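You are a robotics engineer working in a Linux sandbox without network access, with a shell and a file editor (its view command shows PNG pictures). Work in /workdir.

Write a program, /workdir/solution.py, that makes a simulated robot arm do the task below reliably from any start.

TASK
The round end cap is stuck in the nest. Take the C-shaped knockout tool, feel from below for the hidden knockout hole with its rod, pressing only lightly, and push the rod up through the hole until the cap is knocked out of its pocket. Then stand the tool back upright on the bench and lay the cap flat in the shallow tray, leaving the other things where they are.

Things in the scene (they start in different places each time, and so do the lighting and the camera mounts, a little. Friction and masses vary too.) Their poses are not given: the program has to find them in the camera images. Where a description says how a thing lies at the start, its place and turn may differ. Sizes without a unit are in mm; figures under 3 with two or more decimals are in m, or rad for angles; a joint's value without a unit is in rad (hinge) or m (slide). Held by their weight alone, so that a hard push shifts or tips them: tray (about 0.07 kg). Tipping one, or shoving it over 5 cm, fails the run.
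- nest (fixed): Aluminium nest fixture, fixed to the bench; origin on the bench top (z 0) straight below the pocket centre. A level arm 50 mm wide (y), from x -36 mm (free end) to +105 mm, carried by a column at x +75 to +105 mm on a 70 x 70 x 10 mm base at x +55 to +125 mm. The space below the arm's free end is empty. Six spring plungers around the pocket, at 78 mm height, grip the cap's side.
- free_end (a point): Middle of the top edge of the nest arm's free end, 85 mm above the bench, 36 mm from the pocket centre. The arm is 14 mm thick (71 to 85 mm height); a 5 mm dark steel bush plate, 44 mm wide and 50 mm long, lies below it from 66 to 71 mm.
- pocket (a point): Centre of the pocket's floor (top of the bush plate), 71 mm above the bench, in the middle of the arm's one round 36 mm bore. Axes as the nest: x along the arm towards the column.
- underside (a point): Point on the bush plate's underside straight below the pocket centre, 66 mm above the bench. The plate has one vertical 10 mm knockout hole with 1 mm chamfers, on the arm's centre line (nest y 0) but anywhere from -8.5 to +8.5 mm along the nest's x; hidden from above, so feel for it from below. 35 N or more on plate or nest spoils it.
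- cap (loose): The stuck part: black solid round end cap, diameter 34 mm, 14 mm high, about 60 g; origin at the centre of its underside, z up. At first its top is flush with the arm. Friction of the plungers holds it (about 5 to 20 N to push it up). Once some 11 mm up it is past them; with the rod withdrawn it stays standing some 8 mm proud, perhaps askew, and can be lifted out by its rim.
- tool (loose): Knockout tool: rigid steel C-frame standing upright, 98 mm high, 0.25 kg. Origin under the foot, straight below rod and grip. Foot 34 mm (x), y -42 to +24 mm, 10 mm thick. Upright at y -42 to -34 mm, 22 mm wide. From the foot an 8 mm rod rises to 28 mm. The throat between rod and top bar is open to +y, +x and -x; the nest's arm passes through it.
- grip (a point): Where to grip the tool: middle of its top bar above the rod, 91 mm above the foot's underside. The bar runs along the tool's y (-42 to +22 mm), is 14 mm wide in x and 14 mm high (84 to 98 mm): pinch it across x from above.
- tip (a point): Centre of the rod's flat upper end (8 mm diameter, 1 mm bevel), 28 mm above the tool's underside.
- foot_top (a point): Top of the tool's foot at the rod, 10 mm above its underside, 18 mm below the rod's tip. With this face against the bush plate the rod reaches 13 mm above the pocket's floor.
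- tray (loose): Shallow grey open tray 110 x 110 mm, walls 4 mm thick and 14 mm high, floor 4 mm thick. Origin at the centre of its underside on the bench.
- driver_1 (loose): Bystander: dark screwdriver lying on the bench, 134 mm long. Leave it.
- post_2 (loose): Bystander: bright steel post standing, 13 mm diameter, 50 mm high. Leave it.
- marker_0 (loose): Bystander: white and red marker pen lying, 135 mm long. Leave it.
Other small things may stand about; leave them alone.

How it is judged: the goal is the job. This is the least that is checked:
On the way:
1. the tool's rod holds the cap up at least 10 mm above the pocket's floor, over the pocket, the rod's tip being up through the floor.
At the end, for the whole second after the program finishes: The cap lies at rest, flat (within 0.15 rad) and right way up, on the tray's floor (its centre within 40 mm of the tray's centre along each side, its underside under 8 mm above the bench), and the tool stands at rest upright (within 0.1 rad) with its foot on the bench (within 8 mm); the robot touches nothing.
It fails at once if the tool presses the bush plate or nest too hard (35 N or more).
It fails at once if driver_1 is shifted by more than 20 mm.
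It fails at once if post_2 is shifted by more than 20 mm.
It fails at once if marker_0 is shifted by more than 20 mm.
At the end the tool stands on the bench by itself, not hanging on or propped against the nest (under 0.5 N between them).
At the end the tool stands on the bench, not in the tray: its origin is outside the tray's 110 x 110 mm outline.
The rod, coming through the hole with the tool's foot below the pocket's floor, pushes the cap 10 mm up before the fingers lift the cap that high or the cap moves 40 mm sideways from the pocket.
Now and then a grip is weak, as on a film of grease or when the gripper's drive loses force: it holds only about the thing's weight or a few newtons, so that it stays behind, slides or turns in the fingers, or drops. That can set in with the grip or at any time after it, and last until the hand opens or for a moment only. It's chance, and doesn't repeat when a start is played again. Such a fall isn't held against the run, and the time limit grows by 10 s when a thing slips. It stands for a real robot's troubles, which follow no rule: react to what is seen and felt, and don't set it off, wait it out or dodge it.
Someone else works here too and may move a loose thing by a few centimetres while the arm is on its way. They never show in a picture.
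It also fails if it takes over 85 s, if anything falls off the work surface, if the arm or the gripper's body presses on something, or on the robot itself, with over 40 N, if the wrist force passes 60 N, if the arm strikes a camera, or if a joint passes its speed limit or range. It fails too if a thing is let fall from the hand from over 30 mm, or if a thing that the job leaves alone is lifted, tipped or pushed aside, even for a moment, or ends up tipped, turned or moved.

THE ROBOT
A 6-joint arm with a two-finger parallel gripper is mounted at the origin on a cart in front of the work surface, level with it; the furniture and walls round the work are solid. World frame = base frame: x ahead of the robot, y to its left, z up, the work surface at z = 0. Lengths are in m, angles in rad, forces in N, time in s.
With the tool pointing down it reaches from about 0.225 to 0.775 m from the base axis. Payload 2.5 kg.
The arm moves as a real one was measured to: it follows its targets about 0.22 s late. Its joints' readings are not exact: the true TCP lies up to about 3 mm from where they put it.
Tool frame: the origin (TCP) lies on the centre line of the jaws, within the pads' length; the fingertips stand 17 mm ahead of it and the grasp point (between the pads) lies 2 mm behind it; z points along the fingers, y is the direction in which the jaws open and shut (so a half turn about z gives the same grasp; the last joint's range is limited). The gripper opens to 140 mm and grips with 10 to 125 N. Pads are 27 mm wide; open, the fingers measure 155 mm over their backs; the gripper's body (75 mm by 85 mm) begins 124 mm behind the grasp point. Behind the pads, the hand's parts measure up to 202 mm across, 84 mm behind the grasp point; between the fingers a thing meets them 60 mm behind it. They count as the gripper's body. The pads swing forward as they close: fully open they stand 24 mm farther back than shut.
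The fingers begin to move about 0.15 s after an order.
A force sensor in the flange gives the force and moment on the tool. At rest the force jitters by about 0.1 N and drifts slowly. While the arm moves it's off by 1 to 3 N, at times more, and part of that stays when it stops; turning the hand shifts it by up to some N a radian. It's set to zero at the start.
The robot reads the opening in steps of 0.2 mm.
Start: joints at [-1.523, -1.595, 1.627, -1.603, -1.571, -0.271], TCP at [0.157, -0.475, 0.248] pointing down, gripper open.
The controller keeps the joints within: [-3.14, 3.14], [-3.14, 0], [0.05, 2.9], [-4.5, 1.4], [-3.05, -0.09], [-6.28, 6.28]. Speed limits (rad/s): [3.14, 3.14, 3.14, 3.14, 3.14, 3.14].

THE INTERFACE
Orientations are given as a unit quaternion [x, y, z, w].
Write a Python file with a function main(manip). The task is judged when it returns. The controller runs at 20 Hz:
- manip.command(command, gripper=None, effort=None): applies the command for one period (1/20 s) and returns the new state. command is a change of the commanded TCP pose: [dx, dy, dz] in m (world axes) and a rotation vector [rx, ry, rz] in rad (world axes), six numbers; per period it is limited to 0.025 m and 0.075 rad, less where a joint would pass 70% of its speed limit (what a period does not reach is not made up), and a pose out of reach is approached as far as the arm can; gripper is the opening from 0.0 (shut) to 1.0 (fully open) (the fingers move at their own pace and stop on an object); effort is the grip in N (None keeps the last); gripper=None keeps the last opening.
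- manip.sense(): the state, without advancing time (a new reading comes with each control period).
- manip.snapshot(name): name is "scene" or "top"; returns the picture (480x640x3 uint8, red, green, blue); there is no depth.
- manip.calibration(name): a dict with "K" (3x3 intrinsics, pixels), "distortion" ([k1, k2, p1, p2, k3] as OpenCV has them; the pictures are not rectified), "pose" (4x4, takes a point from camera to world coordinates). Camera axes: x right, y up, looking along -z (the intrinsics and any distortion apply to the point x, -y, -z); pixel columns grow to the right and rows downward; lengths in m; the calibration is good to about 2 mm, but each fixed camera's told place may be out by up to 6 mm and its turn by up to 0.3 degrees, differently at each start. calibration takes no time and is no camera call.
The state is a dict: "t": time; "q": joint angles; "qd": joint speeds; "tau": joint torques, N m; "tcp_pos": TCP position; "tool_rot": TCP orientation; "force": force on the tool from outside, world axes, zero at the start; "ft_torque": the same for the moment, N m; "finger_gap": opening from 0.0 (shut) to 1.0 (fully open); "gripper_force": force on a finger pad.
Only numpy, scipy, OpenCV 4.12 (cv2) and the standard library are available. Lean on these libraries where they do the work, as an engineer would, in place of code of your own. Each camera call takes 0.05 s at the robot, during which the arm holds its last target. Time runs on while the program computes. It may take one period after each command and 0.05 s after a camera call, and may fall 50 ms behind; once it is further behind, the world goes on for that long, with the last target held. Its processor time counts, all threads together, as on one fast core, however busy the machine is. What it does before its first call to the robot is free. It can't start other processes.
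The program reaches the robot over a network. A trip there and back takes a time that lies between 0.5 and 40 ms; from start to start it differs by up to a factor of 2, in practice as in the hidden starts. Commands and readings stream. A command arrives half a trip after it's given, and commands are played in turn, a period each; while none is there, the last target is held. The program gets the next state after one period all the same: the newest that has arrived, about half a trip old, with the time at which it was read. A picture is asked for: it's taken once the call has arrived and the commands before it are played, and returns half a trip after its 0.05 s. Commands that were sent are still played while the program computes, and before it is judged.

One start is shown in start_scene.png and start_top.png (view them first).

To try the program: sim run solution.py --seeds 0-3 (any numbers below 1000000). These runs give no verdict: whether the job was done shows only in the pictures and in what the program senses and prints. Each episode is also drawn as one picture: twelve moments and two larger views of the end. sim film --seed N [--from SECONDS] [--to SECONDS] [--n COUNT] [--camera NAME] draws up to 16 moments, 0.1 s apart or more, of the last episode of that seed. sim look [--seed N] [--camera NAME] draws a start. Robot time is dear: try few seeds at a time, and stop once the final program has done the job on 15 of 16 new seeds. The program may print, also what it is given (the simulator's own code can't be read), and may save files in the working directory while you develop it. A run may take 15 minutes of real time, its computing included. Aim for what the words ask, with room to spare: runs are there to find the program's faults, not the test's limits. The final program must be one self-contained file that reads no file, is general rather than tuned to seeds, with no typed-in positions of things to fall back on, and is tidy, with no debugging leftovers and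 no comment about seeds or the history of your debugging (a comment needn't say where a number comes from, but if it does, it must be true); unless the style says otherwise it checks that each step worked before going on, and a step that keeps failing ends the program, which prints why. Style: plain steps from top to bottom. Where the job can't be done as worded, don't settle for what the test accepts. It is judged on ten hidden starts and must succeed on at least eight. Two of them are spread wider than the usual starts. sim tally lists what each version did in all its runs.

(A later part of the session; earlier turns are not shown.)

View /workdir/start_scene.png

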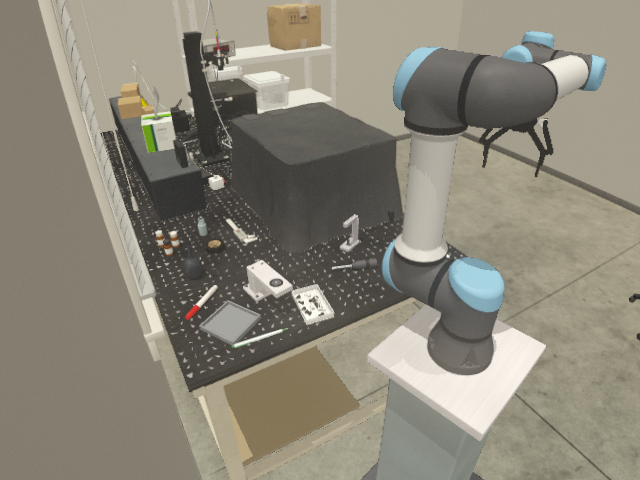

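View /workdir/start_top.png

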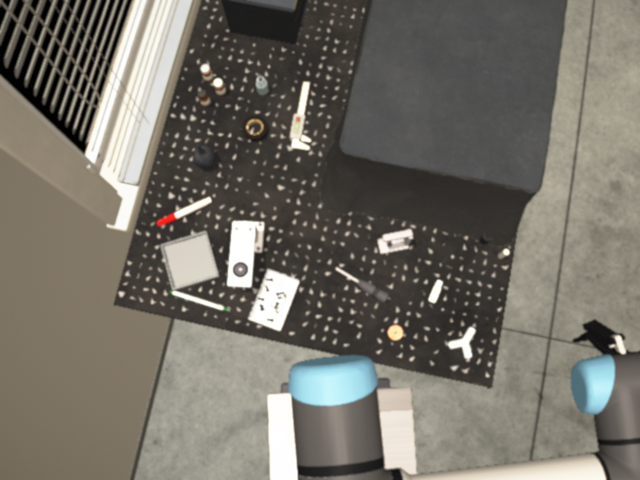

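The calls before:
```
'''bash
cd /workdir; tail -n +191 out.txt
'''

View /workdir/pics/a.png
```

```text
tz     23.34 [  -8.61    4.86   31.75] [  -8.79    4.80   30.38] [   5.62   -0.59   -2.87] [   0.22   -1.71    0.09] 9.8 99
tz     23.39 [  -8.61    4.86   32.00] [  -8.77    4.81   30.60] [   5.26   -0.65   -2.98] [   0.32   -1.85    0.08] 9.8 99
tz     23.44 [  -8.61    4.86   32.25] [  -8.77    4.81   30.82] [   5.17   -0.45   -2.88] [   0.31   -1.83    0.10] 9.8 99
tz     23.49 [  -8.61    4.86   32.50] [  -8.77    4.81   31.06] [   5.49   -0.22   -2.64] [   0.36   -1.77    0.04] 9.8 99
tz     23.54 [  -8.61    4.86   32.75] [  -8.77    4.81   31.30] [   5.38   -0.54   -2.55] [   0.28   -1.84    0.07] 9.8 99
tz     23.59 [  -8.61    4.86   33.00] [  -8.77    4.82   31.55] [   5.97   -0.86   -2.67] [   0.19   -1.95    0.05] 9.8 99
tz     23.64 [  -8.61    4.86   33.25] [  -8.77    4.81   31.80] [   5.38   -1.22   -2.83] [   0.17   -1.86    0.02] 9.8 99
tz     23.69 [  -8.61    4.86   33.50] [  -8.77    4.81   32.04] [   5.05   -1.51   -2.60] [   0.04   -1.81    0.03] 9.8 99
tz     23.74 [  -8.61    4.86   33.75] [  -8.77    4.81   32.29] [   5.47   -1.12   -2.97] [   0.16   -1.72    0.04] 9.8 99
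tz     23.79 [  -8.61    4.86   34.00] [  -8.77    4.81   32.54] [   5.31   -1.09   -2.80] [   0.17   -1.79    0.10] 9.8 99
tz     23.84 [  -8.61    4.86   34.25] [  -8.77    4.81   32.79] [   5.53   -1.09   -2.81] [   0.13   -1.86    0.02] 9.8 99
tz     23.89 [  -8.61    4.86   34.50] [  -8.77    4.81   33.03] [   5.48   -1.11   -3.25] [   0.16   -1.70   -0.00] 9.8 99
tz     23.94 [  -8.61    4.86   34.75] [  -8.77    4.81   33.29] [   5.71   -0.71   -2.87] [   0.29   -1.76    0.03] 9.8 99
tz     23.99 [  -8.61    4.86   35.00] [  -8.77    4.81   33.54] [   5.28   -1.05   -3.31] [   0.13   -1.72    0.06] 9.8 99
tz     24.04 [  -8.61    4.86   35.25] [  -8.77    4.81   33.79] [   5.33   -0.94   -3.49] [   0.17   -1.82    0.07] 9.8 99
tz     24.09 [  -8.61    4.86   35.50] [  -8.77    4.81   34.04] [   5.63   -1.05   -3.52] [   0.18   -1.81    0.02] 9.8 99
tz     24.14 [  -8.61    4.86   35.75] [  -8.77    4.81   34.29] [   5.58   -1.02   -3.30] [   0.30   -1.80    0.08] 9.8 99
tz     24.19 [  -8.61    4.86   36.00] [  -8.77    4.81   34.53] [   5.59   -1.13   -3.22] [   0.23   -1.91   -0.00] 9.8 99
tz     24.24 [  -8.61    4.86   36.25] [  -8.77    4.81   34.79] [   6.09   -1.14   -3.17] [   0.27   -1.94    0.05] 9.8 99
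tz     24.29 [  -8.61    4.86   36.50] [  -8.77    4.82   35.04] [   5.87   -1.22   -3.28] [   0.15   -1.88    0.09] 9.8 99
tz     24.34 [  -8.61    4.86   36.75] [  -8.77    4.81   35.29] [   5.87   -1.62   -2.92] [   0.11   -1.92    0.01] 9.8 99
tz     24.39 [  -8.61    4.86   37.00] [  -8.77    4.82   35.54] [   5.68   -1.21   -2.91] [   0.13   -1.87    0.02] 9.8 99
tz     24.44 [  -8.61    4.86   37.25] [  -8.77    4.81   35.79] [   5.51   -1.47   -2.70] [   0.05   -1.89   -0.00] 9.8 99
tz     24.49 [  -8.61    4.86   37.50] [  -8.77    4.81   36.03] [   5.46   -1.22   -2.92] [   0.22   -1.71    0.08] 9.8 99
tz     24.54 [  -8.61    4.86   37.75] [  -8.77    4.81   36.28] [   5.27   -1.01   -2.89] [   0.21   -1.84    0.05] 9.8 99
tz     24.59 [  -8.61    4.86   38.00] [  -8.77    4.81   36.53] [   5.41   -0.74   -2.35] [   0.25   -1.68    0.01] 9.8 99
tz     24.64 [  -8.61    4.86   38.25] [  -8.77    4.81   36.79] [   5.14   -0.84   -2.89] [   0.33   -1.69    0.05] 9.8 99
tz     24.69 [  -8.61    4.86   38.50] [  -8.77    4.81   37.03] [   4.89   -0.82   -2.77] [   0.24   -1.68    0.07] 9.8 99
tz     24.74 [  -8.61    4.86   38.75] [  -8.77    4.81   37.29] [   4.69   -1.27   -2.75] [   0.16   -1.50    0.00] 9.8 99
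tz     24.79 [  -8.61    4.86   39.00] [  -8.77    4.81   37.53] [   4.72   -1.03   -2.80] [   0.27   -1.58    0.08] 9.8 99
tz     24.84 [  -8.61    4.86   39.25] [  -8.77    4.81   37.78] [   5.28   -0.65   -2.68] [   0.15   -1.68   -0.01] 9.8 99
tz     24.89 [  -8.61    4.86   39.50] [  -8.78    4.80   38.02] [   5.17   -0.70   -5.52] [   0.50   -2.50    0.11] 9.8 98
tz     24.94 [  -8.61    4.86   39.75] [  -8.91    4.76   38.09] [   5.39   -0.58   -7.87] [   1.19   -2.83    0.03] 9.8 98
hold   24.99 [  -8.69    4.83   39.32] [  -9.02    4.73   38.16] [   5.75   -0.86  -10.18] [   1.79   -4.46    0.09] 9.8 98
hold   25.04 [  -8.84    4.79   38.52] [  -9.09    4.69   38.22] [   6.84   -0.63  -13.03] [   2.91   -7.66    0.10] 9.8 98
hold   25.09 [  -8.91    4.76   38.09] [  -9.13    4.67   38.25] [   7.15   -0.08  -14.21] [   3.56   -9.39    0.10] 9.8 98
hold   25.14 [  -8.91    4.76   38.09] [  -9.18    4.67   38.20] [   6.32   -0.63  -11.35] [   2.58   -5.56    0.16] 9.8 98
hold   25.19 [  -8.91    4.76   38.09] [  -9.18    4.68   38.14] [   5.86   -0.45   -8.82] [   2.04   -3.98    0.03] 9.8 98
hold   25.24 [  -8.91    4.76   38.09] [  -9.16    4.70   38.07] [   5.36   -0.94   -6.17] [   1.29   -2.21    0.02] 9.8 98
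hold   25.29 [  -8.91    4.76   38.09] [  -9.15    4.71   38.02] [   5.07   -0.89   -4.48] [   0.74   -0.90    0.03] 9.8 99
hold   25.34 [  -8.91    4.76   38.09] [  -9.13    4.71   37.99] [   4.92   -0.89   -4.02] [   0.25   -1.39    0.06] 9.8 99
hold   25.39 [  -8.91    4.76   38.09] [  -9.09    4.71   37.97] [   5.27   -1.08   -3.64] [   0.13   -1.76    0.17] 9.8 99
hold   25.44 [  -8.91    4.76   38.09] [  -9.08    4.71   37.95] [   5.22   -0.94   -3.29] [   0.25   -1.69    0.11] 9.8 99
hold   25.49 [  -8.91    4.76   38.09] [  -9.07    4.71   37.93] [   5.41   -0.71   -3.11] [   0.14   -1.75   -0.04] 9.8 99
hold   25.54 [  -8.91    4.76   38.09] [  -9.07    4.72   37.92] [   5.23   -0.98   -2.84] [   0.18   -1.60   -0.00] 9.8 99
hold   25.59 [  -8.91    4.76   38.09] [  -9.06    4.72   37.90] [   5.37   -0.90   -2.66] [   0.20   -1.74    0.09] 9.8 99
hold   25.64 [  -8.91    4.76   38.09] [  -9.07    4.72   37.89] [   5.14   -0.80   -3.07] [   0.24   -1.72    0.11] 9.8 99
hold   25.69 [  -8.91    4.76   38.09] [  -9.07    4.71   37.88] [   5.23   -0.96   -2.66] [   0.22   -1.76   -0.00] 9.8 99
hold   25.74 [  -8.91    4.76   38.09] [  -9.07    4.72   37.88] [   5.47   -0.83   -2.75] [   0.18   -1.75    0.11] 9.8 99
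hold   25.79 [  -8.91    4.76   38.09] [  -9.06    4.71   37.88] [   5.31   -1.06   -2.87] [   0.20   -1.81    0.03] 9.8 99
hold   25.84 [  -8.91    4.76   38.09] [  -9.07    4.72   37.88] [   5.09   -1.00   -2.69] [   0.22   -1.70    0.02] 9.8 99
hold   25.89 [  -8.91    4.76   38.09] [  -9.07    4.71   37.88] [   5.27   -0.87   -2.77] [   0.22   -1.72    0.12] 9.8 99
hold   25.94 [  -8.91    4.76   38.09] [  -9.07    4.72   37.86] [   5.34   -1.11   -3.01] [   0.13   -1.86    0.10] 9.8 99
hold   25.99 [  -8.91    4.76   38.09] [  -9.06    4.72   37.88] [   5.29   -1.13   -2.99] [   0.25   -1.81    0.03] 9.8 99
hold   26.04 [  -8.91    4.76   38.09] [  -9.07    4.72   37.87] [   5.25   -1.15   -2.59] [   0.18   -1.66   -0.02] 9.8 99
hold   26.09 [  -8.91    4.76   38.09] [  -9.07    4.72   37.87] [   5.29   -1.21   -2.85] [   0.15   -1.75    0.08] 9.8 99
slide  26.31 [  -8.71    4.76   38.09] [  -9.07    4.72   37.87] [   5.38   -1.21   -2.97] [   0.21   -1.72   -0.07] 9.8 99
slide  26.41 [  -8.31    4.76   38.09] [  -9.04    4.71   37.87] [   5.19   -1.13   -2.95] [   0.19   -1.72    0.05] 9.8 99
slide  26.51 [  -7.91    4.76   38.09] [  -8.88    4.72   37.87] [   5.21   -1.17   -2.70] [   0.10   -1.75   -0.06] 9.8 99
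slide  26.61 [  -7.51    4.76   38.09] [  -8.59    4.72   37.87] [   5.32   -1.40   -2.74] [   0.11   -1.76    0.04] 9.8 99
slide  26.71 [  -7.11    4.76   38.09] [  -8.23    4.72   37.87] [   5.15   -1.26   -3.14] [   0.23   -1.62   -0.03] 9.8 99
slide  26.81 [  -6.71    4.76   38.09] [  -7.85    4.72   37.87] [   5.24   -1.55   -2.90] [   0.12   -1.83    0.05] 9.8 99
slide  26.91 [  -6.31    4.76   38.09] [  -7.47    4.72   37.86] [   5.02   -1.28   -3.02] [   0.06   -1.61    0.00] 9.8 99
slide  27.01 [  -5.91    4.76   38.09] [  -7.07    4.71   37.87] [   5.27   -1.41   -2.77] [   0.08   -1.79    0.02] 9.8 99
slide  27.11 [  -5.51    4.76   38.09] [  -6.67    4.72   37.87] [   5.41   -0.97   -3.00] [   0.05   -1.74    0.05] 9.8 99
slide  27.21 [  -5.11    4.76   38.09] [  -6.27    4.72   37.87] [   4.89   -1.12   -3.01] [   0.33   -1.65    0.04] 9.8 99
slide  27.31 [  -4.71    4.76   38.09] [  -5.87    4.72   37.87] [   5.37   -1.09   -3.25] [   0.19   -1.73    0.12] 9.8 99
slide  27.41 [  -4.31    4.76   38.09] [  -5.47    4.71   37.87] [   5.34   -1.09   -2.67] [   0.23   -1.76   -0.09] 9.8 99
slide  27.51 [  -3.91    4.76   38.09] [  -5.06    4.72   37.87] [   5.45   -0.42   -2.51] [   0.27   -1.78    0.10] 9.8 99
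slide  27.61 [  -3.51    4.76   38.09] [  -4.67    4.72   37.86] [   4.97   -0.87   -2.59] [   0.26   -1.68   -0.01] 9.8 99
slide  27.71 [  -3.11    4.76   38.09] [  -4.27    4.72   37.86] [   4.78   -0.85   -2.52] [   0.21   -1.72    0.14] 9.8 99
slide  27.81 [  -2.71    4.76   38.09] [  -3.86    4.72   37.87] [   5.00   -0.99   -2.55] [   0.14   -1.56   -0.04] 9.8 99
slide  27.91 [  -2.31    4.76   38.09] [  -3.47    4.72   37.87] [   4.95   -1.11   -2.71] [   0.29   -1.54    0.12] 9.8 99
slide  28.01 [  -1.91    4.76   38.09] [  -3.07    4.72   37.86] [   4.62   -1.36   -2.69] [   0.20   -1.55    0.01] 9.8 99
slide  28.11 [  -1.51    4.76   38.09] [  -2.67    4.72   37.87] [   4.70   -1.04   -2.76] [   0.08   -1.66    0.05] 9.8 99
slide  28.21 [  -1.11    4.76   38.09] [  -2.26    4.72   37.87] [   4.69   -0.68   -2.87] [   0.22   -1.59    0.04] 9.8 99
slide  28.31 [  -0.71    4.76   38.09] [  -1.87    4.72   37.87] [   4.70   -1.10   -2.72] [   0.22   -1.55   -0.04] 9.8 99
slide  28.41 [  -0.31    4.76   38.09] [  -1.47    4.72   37.87] [   5.03   -1.03   -2.51] [   0.24   -1.76    0.11] 9.8 99
slide  28.51 [   0.09    4.76   38.09] [  -1.06    4.72   37.87] [   5.04   -1.06   -2.56] [   0.22   -1.67   -0.02] 9.8 99
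slide  28.61 [   0.49    4.76   38.09] [  -0.67    4.72   37.87] [   5.14   -0.94   -2.92] [   0.30   -1.81    0.11] 9.8 99
slide  28.71 [   0.89    4.76   38.09] [  -0.27    4.72   37.87] [   5.22   -0.60   -2.86] [   0.29   -1.74    0.08] 9.8 99
slide  28.81 [   1.29    4.76   38.09] [   0.13    4.71   37.86] [   5.05   -0.38   -2.51] [   0.41   -1.70    0.16] 9.8 99
slide  28.91 [   1.69    4.76   38.09] [   0.53    4.71   37.87] [   4.80   -0.64   -2.52] [   0.33   -1.62    0.12] 9.8 99
slide  29.01 [   2.09    4.76   38.09] [   0.93    4.71   37.86] [   5.14   -0.56   -2.46] [   0.21   -1.66    0.00] 9.8 99
slide  29.11 [   2.49    4.76   38.09] [   1.33    4.72   37.86] [   4.92   -1.22   -2.44] [   0.14   -1.65    0.05] 9.8 99
slide  29.21 [   2.89    4.76   38.09] [   1.74    4.72   37.87] [   5.03   -1.15   -2.75] [   0.14   -1.67   -0.04] 9.8 99
slide  29.31 [   3.29    4.76   38.09] [   2.13    4.72   37.86] [   4.92   -1.03   -2.54] [   0.10   -1.72    0.10] 9.8 99
slide  29.41 [   3.69    4.76   38.09] [   2.53    4.72   37.86] [   5.03   -1.32   -2.57] [   0.10   -1.71   -0.05] 9.8 99
slide  29.51 [   4.09    4.76   38.09] [   2.93    4.72   37.86] [   4.75   -0.93   -2.89] [   0.12   -1.69    0.12] 9.8 99
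slide  29.61 [   4.49    4.76   38.09] [   3.33    4.72   37.87] [   4.87   -0.83   -3.15] [   0.18   -1.58    0.05] 9.8 99
slide  29.71 [   4.89    4.76   38.09] [   3.73    4.72   37.86] [   5.19   -0.91   -3.10] [   0.21   -1.78    0.04] 9.8 99
slide  29.81 [   5.29    4.76   38.09] [   4.13    4.72   37.87] [   4.82   -0.41   -2.72] [   0.37   -1.54    0.05] 9.8 99
slide  29.91 [   5.69    4.76   38.09] [   4.54    4.72   37.87] [   4.81   -0.53   -3.13] [   0.27   -1.56    0.05] 9.8 99
slide  30.01 [   6.09    4.76   38.09] [   4.93    4.72   37.86] [   5.00   -0.70   -2.70] [   0.31   -1.58    0.06] 9.8 99
slide  30.11 [   6.49    4.76   38.09] [   5.33    4.72   37.86] [   4.99   -1.21   -2.73] [   0.18   -1.61    0.07] 9.8 99
slide  30.21 [   6.89    4.76   38.09] [   5.73    4.72   37.86] [   4.94   -0.98   -2.64] [   0.27   -1.65   -0.04] 9.8 99
slide  30.31 [   7.29    4.76   38.09] [   6.13    4.72   37.86] [   5.18   -0.79   -2.48] [   0.29   -1.79    0.10] 9.8 99
slide  30.41 [   7.69    4.76   38.09] [   6.54    4.72   37.87] [   5.35   -0.84   -2.73] [   0.30   -1.65    0.16] 9.8 99
slide  30.51 [   8.09    4.76   38.09] [   6.93    4.71   37.86] [   5.19   -0.87   -2.84] [   0.22   -1.77    0.09] 9.8 99
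slide  30.61 [   8.49    4.76   38.09] [   7.33    4.72   37.86] [   5.39   -0.94   -2.57] [   0.34   -1.83    0.13] 9.8 99
slide  30.71 [   8.89    4.76   38.09] [   7.73    4.72   37.86] [   5.09   -0.83   -2.53] [   0.22   -1.71    0.02] 9.8 99
slide  30.81 [   9.29    4.76   38.09] [   8.13    4.72   37.86] [   4.90   -0.82   -2.05] [   0.32   -1.80    0.11] 9.8 99
slide  30.91 [   9.69    4.76   38.09] [   8.53    4.72   37.86] [   4.90   -1.12   -2.04] [   0.16   -1.70   -0.10] 9.8 99
slide  31.01 [  10.09    4.76   38.09] [   8.93    4.71   37.86] [   5.23   -0.97   -2.40] [   0.12   -1.79    0.04] 9.8 99
slide  31.11 [  10.49    4.76   38.09] [   9.33    4.72   37.86] [   5.03   -1.19   -2.45] [   0.11   -1.73   -0.02] 9.8 99
slide  31.21 [  10.89    4.76   38.09] [   9.73    4.72   37.86] [   5.04   -1.07   -2.42] [   0.19   -1.75    0.03] 9.8 99
slide  31.31 [  11.09    4.76   38.09] [  10.13    4.72   37.86] [   5.62   -0.73   -2.66] [   0.25   -1.84    0.10] 9.8 99
slide  31.41 [  11.09    4.76   38.09] [  10.51    4.71   37.85] [   5.25   -0.84   -2.38] [   0.21   -1.95    0.07] 9.8 99
slide  31.51 [  11.09    4.76   38.09] [  10.74    4.71   37.86] [   5.08   -0.84   -2.42] [   0.19   -1.80    0.08] 9.8 99
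slide  31.61 [  11.09    4.76   38.09] [  10.85    4.72   37.86] [   5.16   -0.75   -2.44] [   0.25   -1.70   -0.01] 9.8 99
slide  31.71 [  11.09    4.76   38.09] [  10.90    4.71   37.86] [   5.03   -1.04   -2.64] [   0.17   -1.74    0.05] 9.8 99
```

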